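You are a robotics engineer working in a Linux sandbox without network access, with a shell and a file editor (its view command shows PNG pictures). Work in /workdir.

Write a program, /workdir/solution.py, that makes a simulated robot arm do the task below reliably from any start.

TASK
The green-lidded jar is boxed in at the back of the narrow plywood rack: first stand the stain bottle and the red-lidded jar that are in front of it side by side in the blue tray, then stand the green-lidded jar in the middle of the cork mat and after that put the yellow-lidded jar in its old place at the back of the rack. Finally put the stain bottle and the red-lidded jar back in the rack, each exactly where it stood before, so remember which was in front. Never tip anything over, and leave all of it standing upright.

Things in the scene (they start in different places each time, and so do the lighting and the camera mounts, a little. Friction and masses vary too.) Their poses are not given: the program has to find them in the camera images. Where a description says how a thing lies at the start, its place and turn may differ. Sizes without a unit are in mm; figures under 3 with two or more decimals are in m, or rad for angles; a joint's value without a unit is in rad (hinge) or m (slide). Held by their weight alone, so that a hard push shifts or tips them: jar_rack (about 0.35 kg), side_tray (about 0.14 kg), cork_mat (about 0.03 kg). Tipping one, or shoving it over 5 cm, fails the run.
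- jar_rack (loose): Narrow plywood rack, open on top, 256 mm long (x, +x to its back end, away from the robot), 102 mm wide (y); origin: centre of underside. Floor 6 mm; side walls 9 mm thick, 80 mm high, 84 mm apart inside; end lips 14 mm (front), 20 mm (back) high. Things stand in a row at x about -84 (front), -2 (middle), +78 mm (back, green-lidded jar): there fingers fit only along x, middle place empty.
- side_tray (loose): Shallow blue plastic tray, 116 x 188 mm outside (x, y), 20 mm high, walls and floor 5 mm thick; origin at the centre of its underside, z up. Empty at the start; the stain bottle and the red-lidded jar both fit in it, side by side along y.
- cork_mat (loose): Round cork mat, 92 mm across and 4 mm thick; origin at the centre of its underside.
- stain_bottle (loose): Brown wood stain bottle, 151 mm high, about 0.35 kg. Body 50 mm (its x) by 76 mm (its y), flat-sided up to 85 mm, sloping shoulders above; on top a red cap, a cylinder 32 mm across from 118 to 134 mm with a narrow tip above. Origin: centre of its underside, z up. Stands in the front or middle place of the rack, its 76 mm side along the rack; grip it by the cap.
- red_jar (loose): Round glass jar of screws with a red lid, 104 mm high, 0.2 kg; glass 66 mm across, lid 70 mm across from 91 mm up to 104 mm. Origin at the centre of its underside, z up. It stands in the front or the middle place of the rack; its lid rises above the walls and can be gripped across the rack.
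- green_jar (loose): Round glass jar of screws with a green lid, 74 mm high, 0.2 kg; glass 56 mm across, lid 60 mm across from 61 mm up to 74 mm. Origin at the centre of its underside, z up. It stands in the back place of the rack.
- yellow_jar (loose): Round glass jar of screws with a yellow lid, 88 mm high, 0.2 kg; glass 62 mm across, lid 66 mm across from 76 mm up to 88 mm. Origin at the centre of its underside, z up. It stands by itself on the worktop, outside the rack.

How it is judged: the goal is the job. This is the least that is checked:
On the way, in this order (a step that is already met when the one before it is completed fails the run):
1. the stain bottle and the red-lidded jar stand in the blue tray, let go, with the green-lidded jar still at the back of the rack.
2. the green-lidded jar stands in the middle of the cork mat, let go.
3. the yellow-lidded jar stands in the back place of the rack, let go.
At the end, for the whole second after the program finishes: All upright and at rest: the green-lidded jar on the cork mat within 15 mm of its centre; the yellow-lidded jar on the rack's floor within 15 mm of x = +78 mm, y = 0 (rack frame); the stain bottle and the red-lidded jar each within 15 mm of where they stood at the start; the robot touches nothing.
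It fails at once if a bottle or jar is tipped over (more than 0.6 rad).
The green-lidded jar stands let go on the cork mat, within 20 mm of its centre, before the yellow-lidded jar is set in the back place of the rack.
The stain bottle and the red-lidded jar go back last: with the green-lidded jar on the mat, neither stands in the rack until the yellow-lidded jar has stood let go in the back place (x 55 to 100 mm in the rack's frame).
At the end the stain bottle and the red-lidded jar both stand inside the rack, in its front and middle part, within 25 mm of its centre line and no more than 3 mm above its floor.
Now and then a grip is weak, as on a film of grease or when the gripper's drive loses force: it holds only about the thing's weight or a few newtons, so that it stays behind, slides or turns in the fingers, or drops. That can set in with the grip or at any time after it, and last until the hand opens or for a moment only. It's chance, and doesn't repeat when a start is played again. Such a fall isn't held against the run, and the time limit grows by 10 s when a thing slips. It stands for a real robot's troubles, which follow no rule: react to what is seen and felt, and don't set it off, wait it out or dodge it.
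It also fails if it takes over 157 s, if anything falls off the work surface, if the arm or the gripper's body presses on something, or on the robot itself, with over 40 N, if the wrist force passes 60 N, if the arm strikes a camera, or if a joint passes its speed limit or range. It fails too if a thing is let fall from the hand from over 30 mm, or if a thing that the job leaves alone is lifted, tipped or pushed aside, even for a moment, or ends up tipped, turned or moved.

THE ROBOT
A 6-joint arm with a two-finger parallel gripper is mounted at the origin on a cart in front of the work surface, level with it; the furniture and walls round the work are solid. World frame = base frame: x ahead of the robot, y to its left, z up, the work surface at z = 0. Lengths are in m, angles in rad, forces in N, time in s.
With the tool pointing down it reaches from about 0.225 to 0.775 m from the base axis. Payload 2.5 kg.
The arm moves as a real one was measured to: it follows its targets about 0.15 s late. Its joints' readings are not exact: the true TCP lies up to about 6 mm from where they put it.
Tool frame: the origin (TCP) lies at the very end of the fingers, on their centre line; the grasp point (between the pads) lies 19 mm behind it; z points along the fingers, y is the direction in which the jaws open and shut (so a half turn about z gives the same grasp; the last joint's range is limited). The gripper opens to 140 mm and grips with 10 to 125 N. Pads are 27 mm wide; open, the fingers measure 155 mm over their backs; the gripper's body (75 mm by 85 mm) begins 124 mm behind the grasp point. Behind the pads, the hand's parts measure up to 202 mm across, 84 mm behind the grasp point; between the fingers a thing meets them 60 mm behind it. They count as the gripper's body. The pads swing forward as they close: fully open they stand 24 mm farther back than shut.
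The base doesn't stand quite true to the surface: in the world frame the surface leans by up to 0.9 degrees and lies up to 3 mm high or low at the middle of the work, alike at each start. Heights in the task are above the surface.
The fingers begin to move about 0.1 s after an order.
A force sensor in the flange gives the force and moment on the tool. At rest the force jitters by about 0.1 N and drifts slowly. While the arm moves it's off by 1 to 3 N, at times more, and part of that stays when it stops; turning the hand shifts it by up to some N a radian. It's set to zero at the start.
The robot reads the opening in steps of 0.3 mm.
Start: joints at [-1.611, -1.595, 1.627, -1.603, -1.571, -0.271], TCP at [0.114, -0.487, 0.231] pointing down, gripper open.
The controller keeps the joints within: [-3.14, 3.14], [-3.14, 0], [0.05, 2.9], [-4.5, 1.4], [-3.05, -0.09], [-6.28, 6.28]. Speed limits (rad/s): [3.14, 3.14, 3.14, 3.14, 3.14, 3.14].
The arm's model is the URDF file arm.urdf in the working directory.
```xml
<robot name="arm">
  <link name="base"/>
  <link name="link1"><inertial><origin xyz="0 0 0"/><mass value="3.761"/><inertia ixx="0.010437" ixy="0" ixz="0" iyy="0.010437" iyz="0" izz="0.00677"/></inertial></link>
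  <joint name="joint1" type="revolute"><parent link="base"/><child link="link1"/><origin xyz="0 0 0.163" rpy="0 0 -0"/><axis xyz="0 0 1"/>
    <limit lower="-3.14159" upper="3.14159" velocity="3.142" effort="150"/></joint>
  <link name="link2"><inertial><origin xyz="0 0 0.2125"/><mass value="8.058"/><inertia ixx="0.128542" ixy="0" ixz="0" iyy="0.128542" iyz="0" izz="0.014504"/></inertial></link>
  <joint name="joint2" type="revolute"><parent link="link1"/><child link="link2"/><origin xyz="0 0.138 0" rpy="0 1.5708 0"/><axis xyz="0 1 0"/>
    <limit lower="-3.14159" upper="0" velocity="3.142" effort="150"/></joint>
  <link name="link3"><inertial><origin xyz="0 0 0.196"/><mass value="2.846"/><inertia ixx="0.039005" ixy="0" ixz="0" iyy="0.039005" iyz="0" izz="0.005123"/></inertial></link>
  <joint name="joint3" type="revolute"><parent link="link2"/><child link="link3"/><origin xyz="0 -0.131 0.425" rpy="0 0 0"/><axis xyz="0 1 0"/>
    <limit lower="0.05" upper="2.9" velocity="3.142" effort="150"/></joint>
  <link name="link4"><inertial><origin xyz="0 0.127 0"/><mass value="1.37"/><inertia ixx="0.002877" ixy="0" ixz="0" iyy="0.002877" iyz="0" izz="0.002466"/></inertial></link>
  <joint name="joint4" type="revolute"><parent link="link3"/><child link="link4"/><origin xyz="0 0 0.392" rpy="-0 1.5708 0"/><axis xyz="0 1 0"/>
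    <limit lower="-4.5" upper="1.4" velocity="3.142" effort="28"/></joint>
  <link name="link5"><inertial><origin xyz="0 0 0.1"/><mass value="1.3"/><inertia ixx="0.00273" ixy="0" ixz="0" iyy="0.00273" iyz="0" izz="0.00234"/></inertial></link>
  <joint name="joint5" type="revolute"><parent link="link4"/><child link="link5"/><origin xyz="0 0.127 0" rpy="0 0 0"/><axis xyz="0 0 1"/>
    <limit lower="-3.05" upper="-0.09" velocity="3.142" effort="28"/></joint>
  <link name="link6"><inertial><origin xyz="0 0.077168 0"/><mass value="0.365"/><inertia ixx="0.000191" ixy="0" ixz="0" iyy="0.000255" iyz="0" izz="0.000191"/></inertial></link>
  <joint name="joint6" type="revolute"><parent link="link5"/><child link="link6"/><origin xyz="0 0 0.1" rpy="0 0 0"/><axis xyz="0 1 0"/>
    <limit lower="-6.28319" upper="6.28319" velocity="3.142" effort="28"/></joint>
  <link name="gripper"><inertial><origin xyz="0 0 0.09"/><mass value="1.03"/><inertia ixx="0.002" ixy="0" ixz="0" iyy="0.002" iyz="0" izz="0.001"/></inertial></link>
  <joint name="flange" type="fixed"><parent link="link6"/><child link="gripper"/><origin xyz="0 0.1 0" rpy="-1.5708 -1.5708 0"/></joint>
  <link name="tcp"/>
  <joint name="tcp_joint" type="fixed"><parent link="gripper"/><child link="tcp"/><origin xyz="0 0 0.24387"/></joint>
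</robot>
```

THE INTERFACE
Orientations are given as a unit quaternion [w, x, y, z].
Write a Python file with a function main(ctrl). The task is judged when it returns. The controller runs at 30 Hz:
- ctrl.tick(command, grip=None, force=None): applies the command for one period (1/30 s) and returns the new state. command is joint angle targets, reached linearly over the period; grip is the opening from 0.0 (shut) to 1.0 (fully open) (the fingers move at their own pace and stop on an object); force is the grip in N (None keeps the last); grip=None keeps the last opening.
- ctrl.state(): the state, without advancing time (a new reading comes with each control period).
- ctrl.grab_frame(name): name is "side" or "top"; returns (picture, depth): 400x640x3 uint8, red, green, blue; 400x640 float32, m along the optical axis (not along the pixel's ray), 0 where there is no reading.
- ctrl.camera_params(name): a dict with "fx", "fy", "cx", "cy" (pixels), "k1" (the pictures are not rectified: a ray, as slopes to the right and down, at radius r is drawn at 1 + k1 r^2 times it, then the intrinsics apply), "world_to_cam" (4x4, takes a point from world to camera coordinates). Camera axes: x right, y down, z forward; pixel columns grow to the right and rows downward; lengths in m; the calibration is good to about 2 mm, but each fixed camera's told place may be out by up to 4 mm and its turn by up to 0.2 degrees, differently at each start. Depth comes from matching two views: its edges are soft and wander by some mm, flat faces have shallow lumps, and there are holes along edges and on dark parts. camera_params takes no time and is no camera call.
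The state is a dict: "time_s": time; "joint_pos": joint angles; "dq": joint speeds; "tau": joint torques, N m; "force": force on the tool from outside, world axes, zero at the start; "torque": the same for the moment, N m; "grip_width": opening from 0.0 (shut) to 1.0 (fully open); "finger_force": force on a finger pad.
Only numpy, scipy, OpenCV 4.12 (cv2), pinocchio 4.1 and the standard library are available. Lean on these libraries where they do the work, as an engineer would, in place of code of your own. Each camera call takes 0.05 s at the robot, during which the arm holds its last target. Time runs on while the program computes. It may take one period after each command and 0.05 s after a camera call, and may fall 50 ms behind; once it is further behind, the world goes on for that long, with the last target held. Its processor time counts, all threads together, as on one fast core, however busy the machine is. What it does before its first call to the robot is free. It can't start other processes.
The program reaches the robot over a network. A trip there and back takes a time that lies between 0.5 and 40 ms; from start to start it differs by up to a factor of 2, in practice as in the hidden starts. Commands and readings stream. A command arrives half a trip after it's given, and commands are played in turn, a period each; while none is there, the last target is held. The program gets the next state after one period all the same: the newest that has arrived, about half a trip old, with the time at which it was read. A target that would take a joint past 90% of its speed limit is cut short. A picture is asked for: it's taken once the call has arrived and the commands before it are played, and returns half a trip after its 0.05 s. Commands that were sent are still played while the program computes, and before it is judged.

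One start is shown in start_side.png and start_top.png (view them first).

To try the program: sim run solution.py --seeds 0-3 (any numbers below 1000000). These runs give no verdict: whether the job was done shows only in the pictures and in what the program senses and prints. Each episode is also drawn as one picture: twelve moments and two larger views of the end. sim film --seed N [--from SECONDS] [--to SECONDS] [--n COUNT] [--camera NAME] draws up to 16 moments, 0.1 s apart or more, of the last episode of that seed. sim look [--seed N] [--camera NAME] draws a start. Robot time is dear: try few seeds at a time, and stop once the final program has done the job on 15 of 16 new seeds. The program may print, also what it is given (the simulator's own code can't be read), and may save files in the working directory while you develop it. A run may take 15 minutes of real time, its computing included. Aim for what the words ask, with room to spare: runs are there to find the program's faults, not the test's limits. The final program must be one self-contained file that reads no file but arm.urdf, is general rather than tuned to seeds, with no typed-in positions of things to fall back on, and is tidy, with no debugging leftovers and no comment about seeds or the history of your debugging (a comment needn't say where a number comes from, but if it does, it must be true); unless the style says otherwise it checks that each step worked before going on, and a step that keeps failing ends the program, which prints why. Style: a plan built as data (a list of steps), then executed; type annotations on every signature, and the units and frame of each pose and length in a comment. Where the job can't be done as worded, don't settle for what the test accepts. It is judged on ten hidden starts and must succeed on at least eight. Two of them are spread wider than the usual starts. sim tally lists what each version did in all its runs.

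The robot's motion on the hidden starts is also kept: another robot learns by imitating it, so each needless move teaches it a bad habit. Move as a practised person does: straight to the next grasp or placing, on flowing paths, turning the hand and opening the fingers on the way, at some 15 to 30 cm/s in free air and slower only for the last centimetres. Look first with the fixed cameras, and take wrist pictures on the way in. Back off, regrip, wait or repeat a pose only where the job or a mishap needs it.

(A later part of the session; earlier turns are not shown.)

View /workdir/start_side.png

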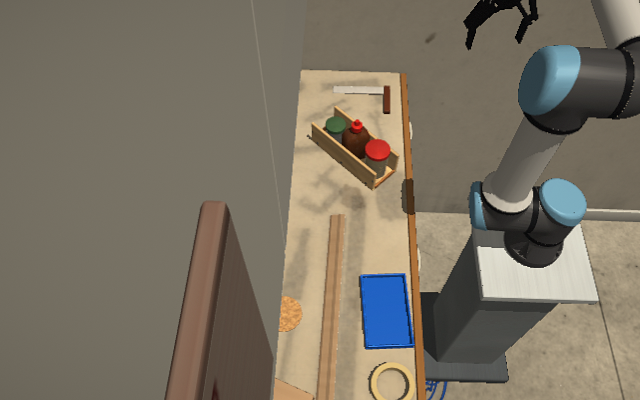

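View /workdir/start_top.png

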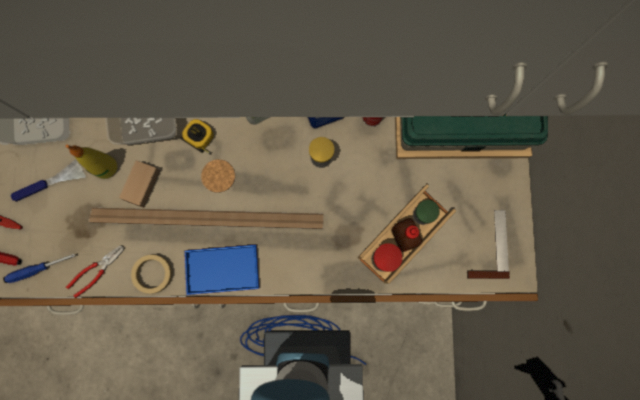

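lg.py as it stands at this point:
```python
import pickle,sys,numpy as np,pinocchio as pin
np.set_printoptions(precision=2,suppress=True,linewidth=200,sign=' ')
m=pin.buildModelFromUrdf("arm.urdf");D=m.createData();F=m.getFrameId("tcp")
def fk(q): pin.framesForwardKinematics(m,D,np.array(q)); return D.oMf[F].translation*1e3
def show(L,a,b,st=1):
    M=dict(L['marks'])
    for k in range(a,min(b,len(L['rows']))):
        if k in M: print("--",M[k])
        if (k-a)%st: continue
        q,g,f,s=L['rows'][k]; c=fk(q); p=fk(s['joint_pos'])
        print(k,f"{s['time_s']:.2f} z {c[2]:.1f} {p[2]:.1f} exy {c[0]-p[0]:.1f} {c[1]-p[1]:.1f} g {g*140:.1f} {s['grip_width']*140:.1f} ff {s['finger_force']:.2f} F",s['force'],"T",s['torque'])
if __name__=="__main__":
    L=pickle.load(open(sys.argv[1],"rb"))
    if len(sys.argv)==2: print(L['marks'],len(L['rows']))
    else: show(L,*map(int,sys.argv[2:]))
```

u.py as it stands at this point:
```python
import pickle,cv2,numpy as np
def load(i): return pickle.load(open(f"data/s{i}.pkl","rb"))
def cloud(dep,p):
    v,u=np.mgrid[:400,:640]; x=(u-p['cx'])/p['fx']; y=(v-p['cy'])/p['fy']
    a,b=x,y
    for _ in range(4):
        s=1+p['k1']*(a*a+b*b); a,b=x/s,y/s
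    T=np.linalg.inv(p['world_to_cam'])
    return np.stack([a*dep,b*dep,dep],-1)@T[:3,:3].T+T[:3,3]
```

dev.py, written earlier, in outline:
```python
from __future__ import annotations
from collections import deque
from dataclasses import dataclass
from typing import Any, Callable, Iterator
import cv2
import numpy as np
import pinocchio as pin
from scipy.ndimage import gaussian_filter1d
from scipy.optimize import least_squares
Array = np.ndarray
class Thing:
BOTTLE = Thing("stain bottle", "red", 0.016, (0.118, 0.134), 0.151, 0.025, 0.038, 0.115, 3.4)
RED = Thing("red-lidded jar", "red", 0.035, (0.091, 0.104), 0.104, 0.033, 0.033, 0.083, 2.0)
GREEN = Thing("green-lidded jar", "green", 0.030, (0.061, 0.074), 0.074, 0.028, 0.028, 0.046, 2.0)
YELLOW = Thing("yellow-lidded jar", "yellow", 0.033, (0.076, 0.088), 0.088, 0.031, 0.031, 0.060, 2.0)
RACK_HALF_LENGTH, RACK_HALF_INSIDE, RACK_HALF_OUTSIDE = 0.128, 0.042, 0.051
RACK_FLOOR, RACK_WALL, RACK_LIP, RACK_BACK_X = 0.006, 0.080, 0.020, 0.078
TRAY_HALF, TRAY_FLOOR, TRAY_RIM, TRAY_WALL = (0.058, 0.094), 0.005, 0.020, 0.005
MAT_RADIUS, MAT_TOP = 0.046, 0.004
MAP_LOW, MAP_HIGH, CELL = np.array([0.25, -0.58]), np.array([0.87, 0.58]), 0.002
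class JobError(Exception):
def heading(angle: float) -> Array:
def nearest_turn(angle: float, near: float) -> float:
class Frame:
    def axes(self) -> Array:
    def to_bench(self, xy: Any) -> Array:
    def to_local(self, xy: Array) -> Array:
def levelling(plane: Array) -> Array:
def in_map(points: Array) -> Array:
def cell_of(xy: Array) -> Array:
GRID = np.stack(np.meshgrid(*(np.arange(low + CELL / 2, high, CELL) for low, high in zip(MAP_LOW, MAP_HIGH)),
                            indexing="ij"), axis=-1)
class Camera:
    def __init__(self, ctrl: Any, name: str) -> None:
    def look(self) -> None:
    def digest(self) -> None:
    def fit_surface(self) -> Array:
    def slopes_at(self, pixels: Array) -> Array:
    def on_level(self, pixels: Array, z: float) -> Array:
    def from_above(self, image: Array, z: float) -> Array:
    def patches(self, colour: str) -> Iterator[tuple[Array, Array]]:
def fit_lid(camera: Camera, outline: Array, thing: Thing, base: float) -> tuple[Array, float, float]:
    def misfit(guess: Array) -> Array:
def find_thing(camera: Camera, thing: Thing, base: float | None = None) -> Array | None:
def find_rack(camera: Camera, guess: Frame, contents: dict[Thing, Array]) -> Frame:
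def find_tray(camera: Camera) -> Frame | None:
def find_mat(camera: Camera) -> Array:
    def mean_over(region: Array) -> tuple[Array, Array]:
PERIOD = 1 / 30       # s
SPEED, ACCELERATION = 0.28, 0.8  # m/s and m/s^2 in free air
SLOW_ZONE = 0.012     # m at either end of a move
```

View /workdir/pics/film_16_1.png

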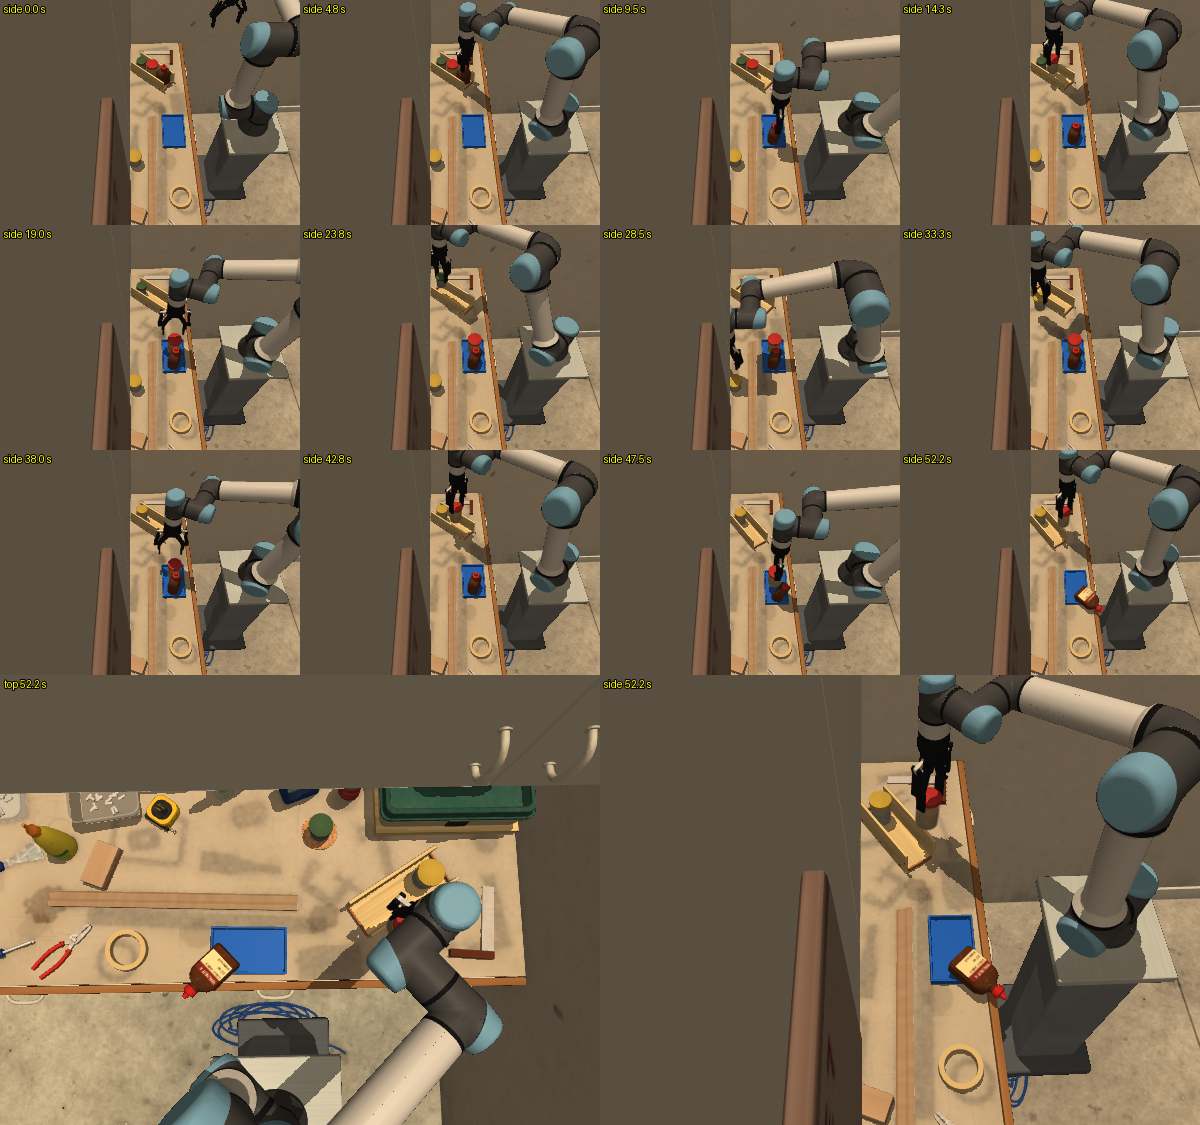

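```bash
cd /workdir; cat > t3.py <<'E'
from lg import *
import cv2
L=pickle.load(open("logs/4211495.pkl","rb"))
for k,mk in L['marks'][:-2]:
    if mk.startswith("close"):
        j=next(i for i in range(k,k+50) if L['rows'][i][3]['finger_force']>0); print(mk); e=next(i for i in range(k,k+50) if L['rows'][i][3]['finger_force']>20); show(L,j-2,e+1); show(L,k+44,k+45)
    if mk.startswith("down"):
        print(mk); j=next(i for i,m in L['marks'] if i>k); show(L,j-11,j-7)
f=L['frames'][2:]
t=[x[2][0][80:320,150:560] for x in f if x[1]=="top"]; s=[x[2][0][60:400,260:465] for x in f if x[1]=="side"]
cv2.imwrite("pics/a.png",np.vstack([np.hstack(t[:3]),np.hstack(t[3:6]),np.hstack(s[:6])])[...,::-1])
E
python3 t3.py
```

View /workdir/pics/a.png

```text
close stain bottle
105 4.20 z 119.0 119.0 exy -0.0 -0.0 g 38.0 41.6 ff 0.00 F [ 1.38  2.51  0.26] T [ 0.02 -0.01  0.05]
106 4.23 z 119.0 119.0 exy -0.0 -0.0 g 37.0 40.7 ff 0.00 F [ 1.44  2.34  0.41] T [ 0.02 -0.01  0.05]
107 4.27 z 119.0 119.0 exy 0.0 0.0 g 36.0 39.6 ff 0.04 F [ 1.34  2.55  0.31] T [ 0.04 -0.02  0.04]
108 4.30 z 119.0 119.0 exy -0.0 -0.1 g 35.0 38.8 ff 0.86 F [ 2.8   4.09  0.33] T [ 0.54 -0.52  0.04]
109 4.33 z 119.0 119.0 exy -0.2 -0.2 g 34.0 37.7 ff 1.65 F [ 4.12  5.54  1.01] T [ 1.05 -0.97  0.06]
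110 4.37 z 119.0 119.0 exy -0.2 -0.3 g 33.0 36.5 ff 1.63 F [ 3.36  5.18  1.42] T [ 0.97 -0.75  0.05]
111 4.40 z 119.0 119.0 exy -0.3 -0.3 g 32.0 35.7 ff 1.93 F [ 3.36  5.8   1.78] T [ 1.13 -0.82  0.06]
112 4.43 z 119.0 119.0 exy -0.3 -0.3 g 31.0 34.6 ff 2.10 F [ 3.49  5.83  2.01] T [ 1.19 -0.83  0.06]
113 4.47 z 119.0 119.1 exy -0.3 -0.3 g 30.0 33.8 ff 2.30 F [ 3.54  6.18  2.13] T [ 1.25 -0.84  0.06]
114 4.50 z 119.0 119.1 exy -0.3 -0.3 g 29.0 32.6 ff 2.48 F [ 3.71  6.33  3.02] T [ 1.32 -0.88  0.06]
115 4.53 z 119.0 119.1 exy -0.4 -0.3 g 28.0 31.8 ff 4.49 F [ 2.88  5.7   3.53] T [ 1.12 -0.59  0.06]
116 4.57 z 119.0 119.2 exy -0.3 -0.3 g 27.0 31.0 ff 11.10 F [ 1.92  5.85  5.4 ] T [ 1.2  -0.3   0.06]
117 4.60 z 119.0 119.2 exy -0.3 -0.3 g 0.0 30.1 ff 18.65 F [ 1.34  5.76  7.08] T [ 1.28 -0.11  0.05]
118 4.63 z 119.0 119.3 exy -0.3 -0.2 g 0.0 29.6 ff 26.96 F [ 0.88  5.87  8.26] T [ 1.33 -0.    0.05]
125 4.87 z 119.0 119.3 exy -0.3 -0.2 g 0.0 29.6 ff 26.84 F [ 1.31  5.16  5.56] T [ 1.17 -0.22  0.04]
down stain bottle
227 8.27 z 114.0 116.3 exy 0.3 -0.1 g 0.0 29.3 ff 26.44 F [ 1.15  5.35 -4.21] T [ 0.05 -0.    0.1 ]
228 8.30 z 113.5 115.8 exy 0.3 -0.1 g 0.0 29.3 ff 26.44 F [ 1.1   5.42 -3.55] T [ 0.05 -0.01  0.1 ]
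229 8.33 z 113.0 115.5 exy 0.1 0.1 g 0.0 29.3 ff 28.86 F [ 0.96  3.26  6.42] T [-0.47  0.11  0.09]
230 8.37 z 113.0 115.3 exy -0.3 0.2 g 0.0 29.3 ff 30.59 F [-1.21  2.95 14.01] T [-0.51  0.76  0.12]
close red-lidded jar
370 13.19 z 87.6 87.6 exy -0.0 0.0 g 72.0 75.6 ff 0.00 F [ 1.61  1.82  0.17] T [ 0.01 -0.02  0.04]
371 13.22 z 87.6 87.6 exy -0.0 0.0 g 71.0 74.5 ff 0.00 F [ 1.6   1.78  0.22] T [ 0.02 -0.02  0.04]
372 13.26 z 87.6 87.6 exy -0.0 -0.0 g 70.0 73.7 ff 0.72 F [ 3.54  4.09  1.47] T [ 0.58 -0.51  0.04]
373 13.29 z 87.6 87.6 exy -0.1 -0.0 g 69.0 72.5 ff 0.76 F [ 3.38  3.97  1.69] T [ 0.59 -0.51  0.05]
374 13.32 z 87.6 87.6 exy -0.1 -0.0 g 68.0 71.7 ff 0.73 F [ 3.51  3.84  1.43] T [ 0.54 -0.49  0.04]
375 13.36 z 87.6 87.6 exy -0.1 -0.0 g 67.0 70.6 ff 0.73 F [ 3.44  3.59  1.64] T [ 0.55 -0.5   0.06]
376 13.39 z 87.6 87.6 exy -0.1 -0.0 g 66.0 69.8 ff 3.47 F [ 2.24  3.51  3.93] T [ 0.42 -0.2   0.04]
377 13.43 z 87.6 87.7 exy -0.1 0.0 g 65.0 68.9 ff 15.13 F [ 0.85  3.6   7.42] T [ 0.6   0.27  0.04]
378 13.46 z 87.6 87.9 exy -0.2 0.0 g 0.0 68.4 ff 26.55 F [ 0.26  4.32  9.67] T [ 0.78  0.43  0.04]
386 13.72 z 87.6 88.0 exy -0.2 0.0 g 0.0 68.4 ff 30.11 F [ 1.08  3.55  4.98] T [ 0.51  0.18  0.04]
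down red-lidded jar
501 17.56 z 82.0 84.4 exy 0.2 -0.1 g 0.0 68.1 ff 30.84 F [-0.74  0.1  -2.24] T [ 0.03  0.01 -0.  ]
502 17.59 z 81.5 83.9 exy 0.2 -0.1 g 0.0 68.1 ff 30.84 F [-0.62  0.18 -2.03] T [ 0.02 -0.   -0.  ]
503 17.62 z 81.0 83.6 exy 0.0 0.1 g 0.0 68.1 ff 31.69 F [-3.27 -0.56 10.02] T [-0.27  0.73 -0.02]
504 17.66 z 81.0 83.5 exy -0.3 0.2 g 0.0 68.1 ff 32.25 F [-5.42  0.13 17.4 ] T [ 0.01  1.42 -0.03]
close green-lidded jar
635 22.18 z 51.1 51.1 exy -0.0 -0.0 g 69.0 72.5 ff 0.00 F [-3.35 -0.51  0.27] T [ 0.01  0.02 -0.02]
636 22.22 z 51.1 51.1 exy -0.0 -0.0 g 68.0 71.7 ff 0.00 F [-3.44 -0.56  0.22] T [ 0.01  0.01 -0.01]
637 22.25 z 51.1 51.1 exy -0.0 -0.0 g 67.0 70.6 ff 0.77 F [-2.62 -1.01  0.72] T [-0.28 -0.28 -0.03]
638 22.28 z 51.1 51.2 exy -0.0 0.1 g 66.0 69.8 ff 0.71 F [-1.62 -2.28  1.68] T [-0.44 -0.47 -0.01]
639 22.32 z 51.1 51.2 exy -0.1 0.1 g 65.0 68.6 ff 0.78 F [-1.91 -2.23  1.34] T [-0.4  -0.43 -0.02]
640 22.35 z 51.1 51.2 exy -0.1 0.1 g 64.0 67.5 ff 0.75 F [-1.94 -2.28  1.76] T [-0.42 -0.48 -0.03]
641 22.38 z 51.1 51.2 exy -0.1 0.1 g 63.0 66.7 ff 0.78 F [-2.09 -2.1   1.45] T [-0.42 -0.45 -0.03]
642 22.42 z 51.1 51.2 exy -0.1 0.1 g 62.0 65.6 ff 0.77 F [-1.99 -2.02  1.39] T [-0.42 -0.46 -0.03]
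643 22.45 z 51.1 51.2 exy -0.1 0.1 g 61.0 64.7 ff 0.78 F [-2.   -1.9   1.28] T [-0.42 -0.46 -0.02]
644 22.48 z 51.1 51.2 exy -0.1 0.1 g 60.0 63.6 ff 0.77 F [-1.91 -2.03  1.5 ] T [-0.43 -0.47 -0.01]
645 22.52 z 51.1 51.2 exy -0.1 0.1 g 59.0 62.8 ff 0.78 F [-2.24 -2.09  1.56] T [-0.42 -0.44 -0.03]
646 22.55 z 51.1 51.2 exy -0.1 0.1 g 58.0 61.7 ff 0.77 F [-2.16 -1.84  1.37] T [-0.42 -0.45 -0.03]
647 22.58 z 51.1 51.2 exy -0.1 0.1 g 57.0 60.5 ff 0.78 F [-1.92 -1.62  1.74] T [-0.42 -0.45 -0.03]
648 22.62 z 51.1 51.2 exy -0.1 0.1 g 56.0 59.7 ff 3.82 F [-3.2  -0.64  4.22] T [-0.09 -0.12 -0.04]
649 22.65 z 51.1 51.3 exy -0.1 0.1 g 55.0 59.1 ff 16.51 F [-4.85  0.37  6.51] T [ 0.29  0.32 -0.02]
650 22.68 z 51.1 51.4 exy -0.1 0.1 g 0.0 58.6 ff 28.85 F [-4.68  0.45  8.21] T [ 0.4   0.45 -0.02]
658 22.95 z 51.1 51.5 exy -0.1 0.1 g 0.0 58.3 ff 30.03 F [-4.06  0.34  3.63] T [ 0.18  0.2  -0.03]
down green-lidded jar
751 26.05 z 46.3 48.7 exy 0.1 -0.1 g 0.0 58.3 ff 30.29 F [-2.73 -0.74 -1.28] T [ 0.01  0.01 -0.02]
752 26.08 z 45.8 48.2 exy 0.1 -0.1 g 0.0 58.3 ff 30.29 F [-2.89 -0.64 -1.47] T [ 0.    0.02 -0.01]
753 26.12 z 45.3 47.8 exy 0.1 0.0 g 0.0 58.3 ff 30.96 F [-7.04 -0.25  7.45] T [ 0.37  1.23  0.  ]
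754 26.15 z 45.3 47.7 exy -0.0 0.0 g 0.0 58.3 ff 31.21 F [-7.7   0.28 10.7 ] T [ 0.49  1.45 -0.  ]
close yellow-lidded jar
888 30.77 z 55.5 55.5 exy 0.0 0.0 g 66.0 69.8 ff 0.00 F [-3.82 -0.23  0.47] T [ 0.02  0.03 -0.03]
889 30.81 z 55.5 55.5 exy -0.0 0.0 g 65.0 68.6 ff 0.00 F [-3.72 -0.3   0.64] T [ 0.02  0.01 -0.03]
890 30.84 z 55.5 55.5 exy -0.0 0.0 g 64.0 67.5 ff 0.07 F [-3.6  -0.12  0.41] T [ 0.02  0.01 -0.03]
891 30.88 z 55.5 55.6 exy -0.1 0.0 g 63.0 66.7 ff 0.76 F [-2.21 -2.15  1.77] T [-0.51 -0.48 -0.02]
892 30.91 z 55.5 55.6 exy -0.1 0.0 g 62.0 65.6 ff 3.86 F [-3.77 -0.8   3.85] T [-0.12  0.   -0.03]
893 30.94 z 55.5 55.7 exy -0.1 0.0 g 61.0 65.0 ff 16.71 F [-4.84 -0.76  6.65] T [-0.1   0.42 -0.03]
894 30.98 z 55.5 55.8 exy -0.2 0.0 g 0.0 64.4 ff 29.12 F [-4.92 -0.77  8.11] T [-0.05  0.56 -0.02]
902 31.24 z 55.5 55.9 exy -0.2 -0.0 g 0.0 64.4 ff 30.25 F [-4.15 -0.72  3.82] T [-0.05  0.2  -0.02]
down yellow-lidded jar
1022 35.24 z 65.1 67.4 exy 0.1 -0.1 g 0.0 64.4 ff 30.65 F [-4.07 -0.37 -1.95] T [ 0.    0.03 -0.02]
1023 35.27 z 64.6 66.9 exy 0.1 -0.1 g 0.0 64.4 ff 30.65 F [-3.94 -0.17 -1.95] T [ 0.01  0.03 -0.04]
1024 35.31 z 64.1 66.4 exy 0.1 -0.1 g 0.0 64.4 ff 31.08 F [-4.06  1.07  3.31] T [ 0.51  0.19 -0.02]
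1025 35.34 z 64.1 66.2 exy -0.0 -0.1 g 0.0 64.4 ff 31.19 F [-4.48  0.9   4.03] T [ 0.41  0.26 -0.02]
close red-lidded jar
1164 40.13 z 84.0 84.0 exy -0.0 0.0 g 71.0 74.5 ff 0.00 F [-0.59 -0.    0.68] T [ 0.01  0.01 -0.01]
1165 40.17 z 84.0 84.0 exy -0.0 0.0 g 70.0 73.7 ff 0.00 F [-0.62  0.01  0.59] T [-0.    0.   -0.01]
1166 40.20 z 84.0 84.0 exy -0.0 0.0 g 69.0 72.5 ff 0.31 F [-0.76  0.1   0.62] T [ 0.01 -0.09 -0.  ]
1167 40.23 z 84.0 84.1 exy -0.1 0.0 g 68.0 71.7 ff 0.73 F [ 1.7   0.85  2.02] T [ 0.04 -0.69 -0.01]
1168 40.27 z 84.0 84.1 exy -0.1 0.0 g 67.0 70.6 ff 0.82 F [ 1.47  0.13  1.49] T [ 0.01 -0.67 -0.  ]
1169 40.30 z 84.0 84.1 exy -0.1 0.0 g 66.0 69.8 ff 3.48 F [-0.39  0.26  4.35] T [ 0.06 -0.16 -0.02]
1170 40.33 z 84.0 84.2 exy -0.2 0.0 g 65.0 68.9 ff 14.90 F [-3.11  0.97 10.05] T [ 0.3   0.78 -0.03]
1171 40.37 z 84.0 84.3 exy -0.2 0.1 g 0.0 68.4 ff 26.14 F [-3.79  1.02 12.54] T [ 0.36  1.07 -0.04]
1179 40.63 z 84.0 84.4 exy -0.3 0.1 g 0.0 68.4 ff 29.44 F [-2.43  0.87  7.93] T [ 0.2   0.59 -0.03]
down red-lidded jar
1291 44.37 z 87.6 89.9 exy 0.1 -0.1 g 0.0 68.1 ff 30.84 F [ 1.51  2.25 -1.93] T [ 0.04 -0.    0.04]
1292 44.40 z 87.1 89.4 exy 0.1 -0.1 g 0.0 68.1 ff 30.84 F [ 1.12  2.6  -1.71] T [ 0.02 -0.    0.04]
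1293 44.43 z 86.6 89.0 exy 0.1 -0.1 g 0.0 68.1 ff 31.60 F [-0.1   4.45  8.64] T [ 0.61  0.5   0.02]
1294 44.47 z 86.6 88.9 exy -0.1 0.1 g 0.0 68.1 ff 31.80 F [-0.62  5.35 12.7 ] T [ 0.86  0.72  0.01]
```

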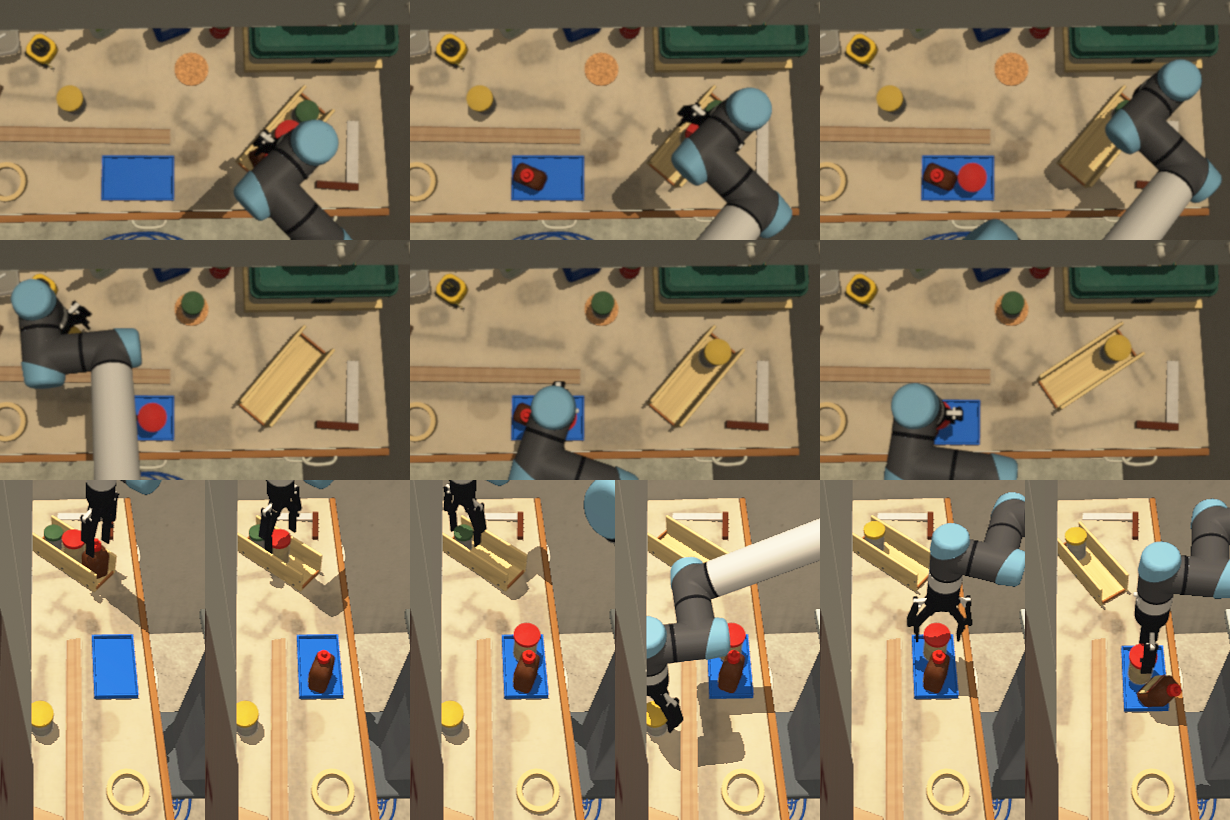

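```bash
cd /workdir; cat > t2.py <<'E'
from u import load
from dev import *
class C:
    def __init__(s,d): s.d=d
    def camera_params(s,n): return s.d[n+"_p"]
    def grab_frame(s,n): return s.d[n][0]
o=[]
for i in range(14):
    s=Scene(C(load(i))); c=s.top
    g=np.stack(np.meshgrid(np.linspace(-.07,.07,220),np.linspace(.07,-.07,220)),-1); W=Frame(s.place[BOTTLE][:2],s.rack.yaw).to_bench(g)
    Ti=np.linalg.inv(c.pose); px=cv2.projectPoints(np.dstack([W,np.full((220,220),.091)]).reshape(-1,3),cv2.Rodrigues(Ti[:3,:3])[0],Ti[:3,3],c.matrix,c.distortion)[0].reshape(220,220,2).astype(np.float32)
    a=cv2.remap(c.picture,px,None,cv2.INTER_CUBIC)[...,::-1]; a=(255*(a/255)**.6).astype(np.uint8)
    z=cv2.remap(c.points[...,2],px,None,cv2.INTER_NEAREST); b=cv2.applyColorMap(np.clip(z/.16*255,0,255).astype(np.uint8),cv2.COLORMAP_TURBO)
    o.append(np.vstack([a,b]))
cv2.imwrite("pics/a.png",np.vstack([np.hstack(o[:7]),np.hstack(o[7:])]))
E
python3 t2.py
```

View /workdir/pics/a.png

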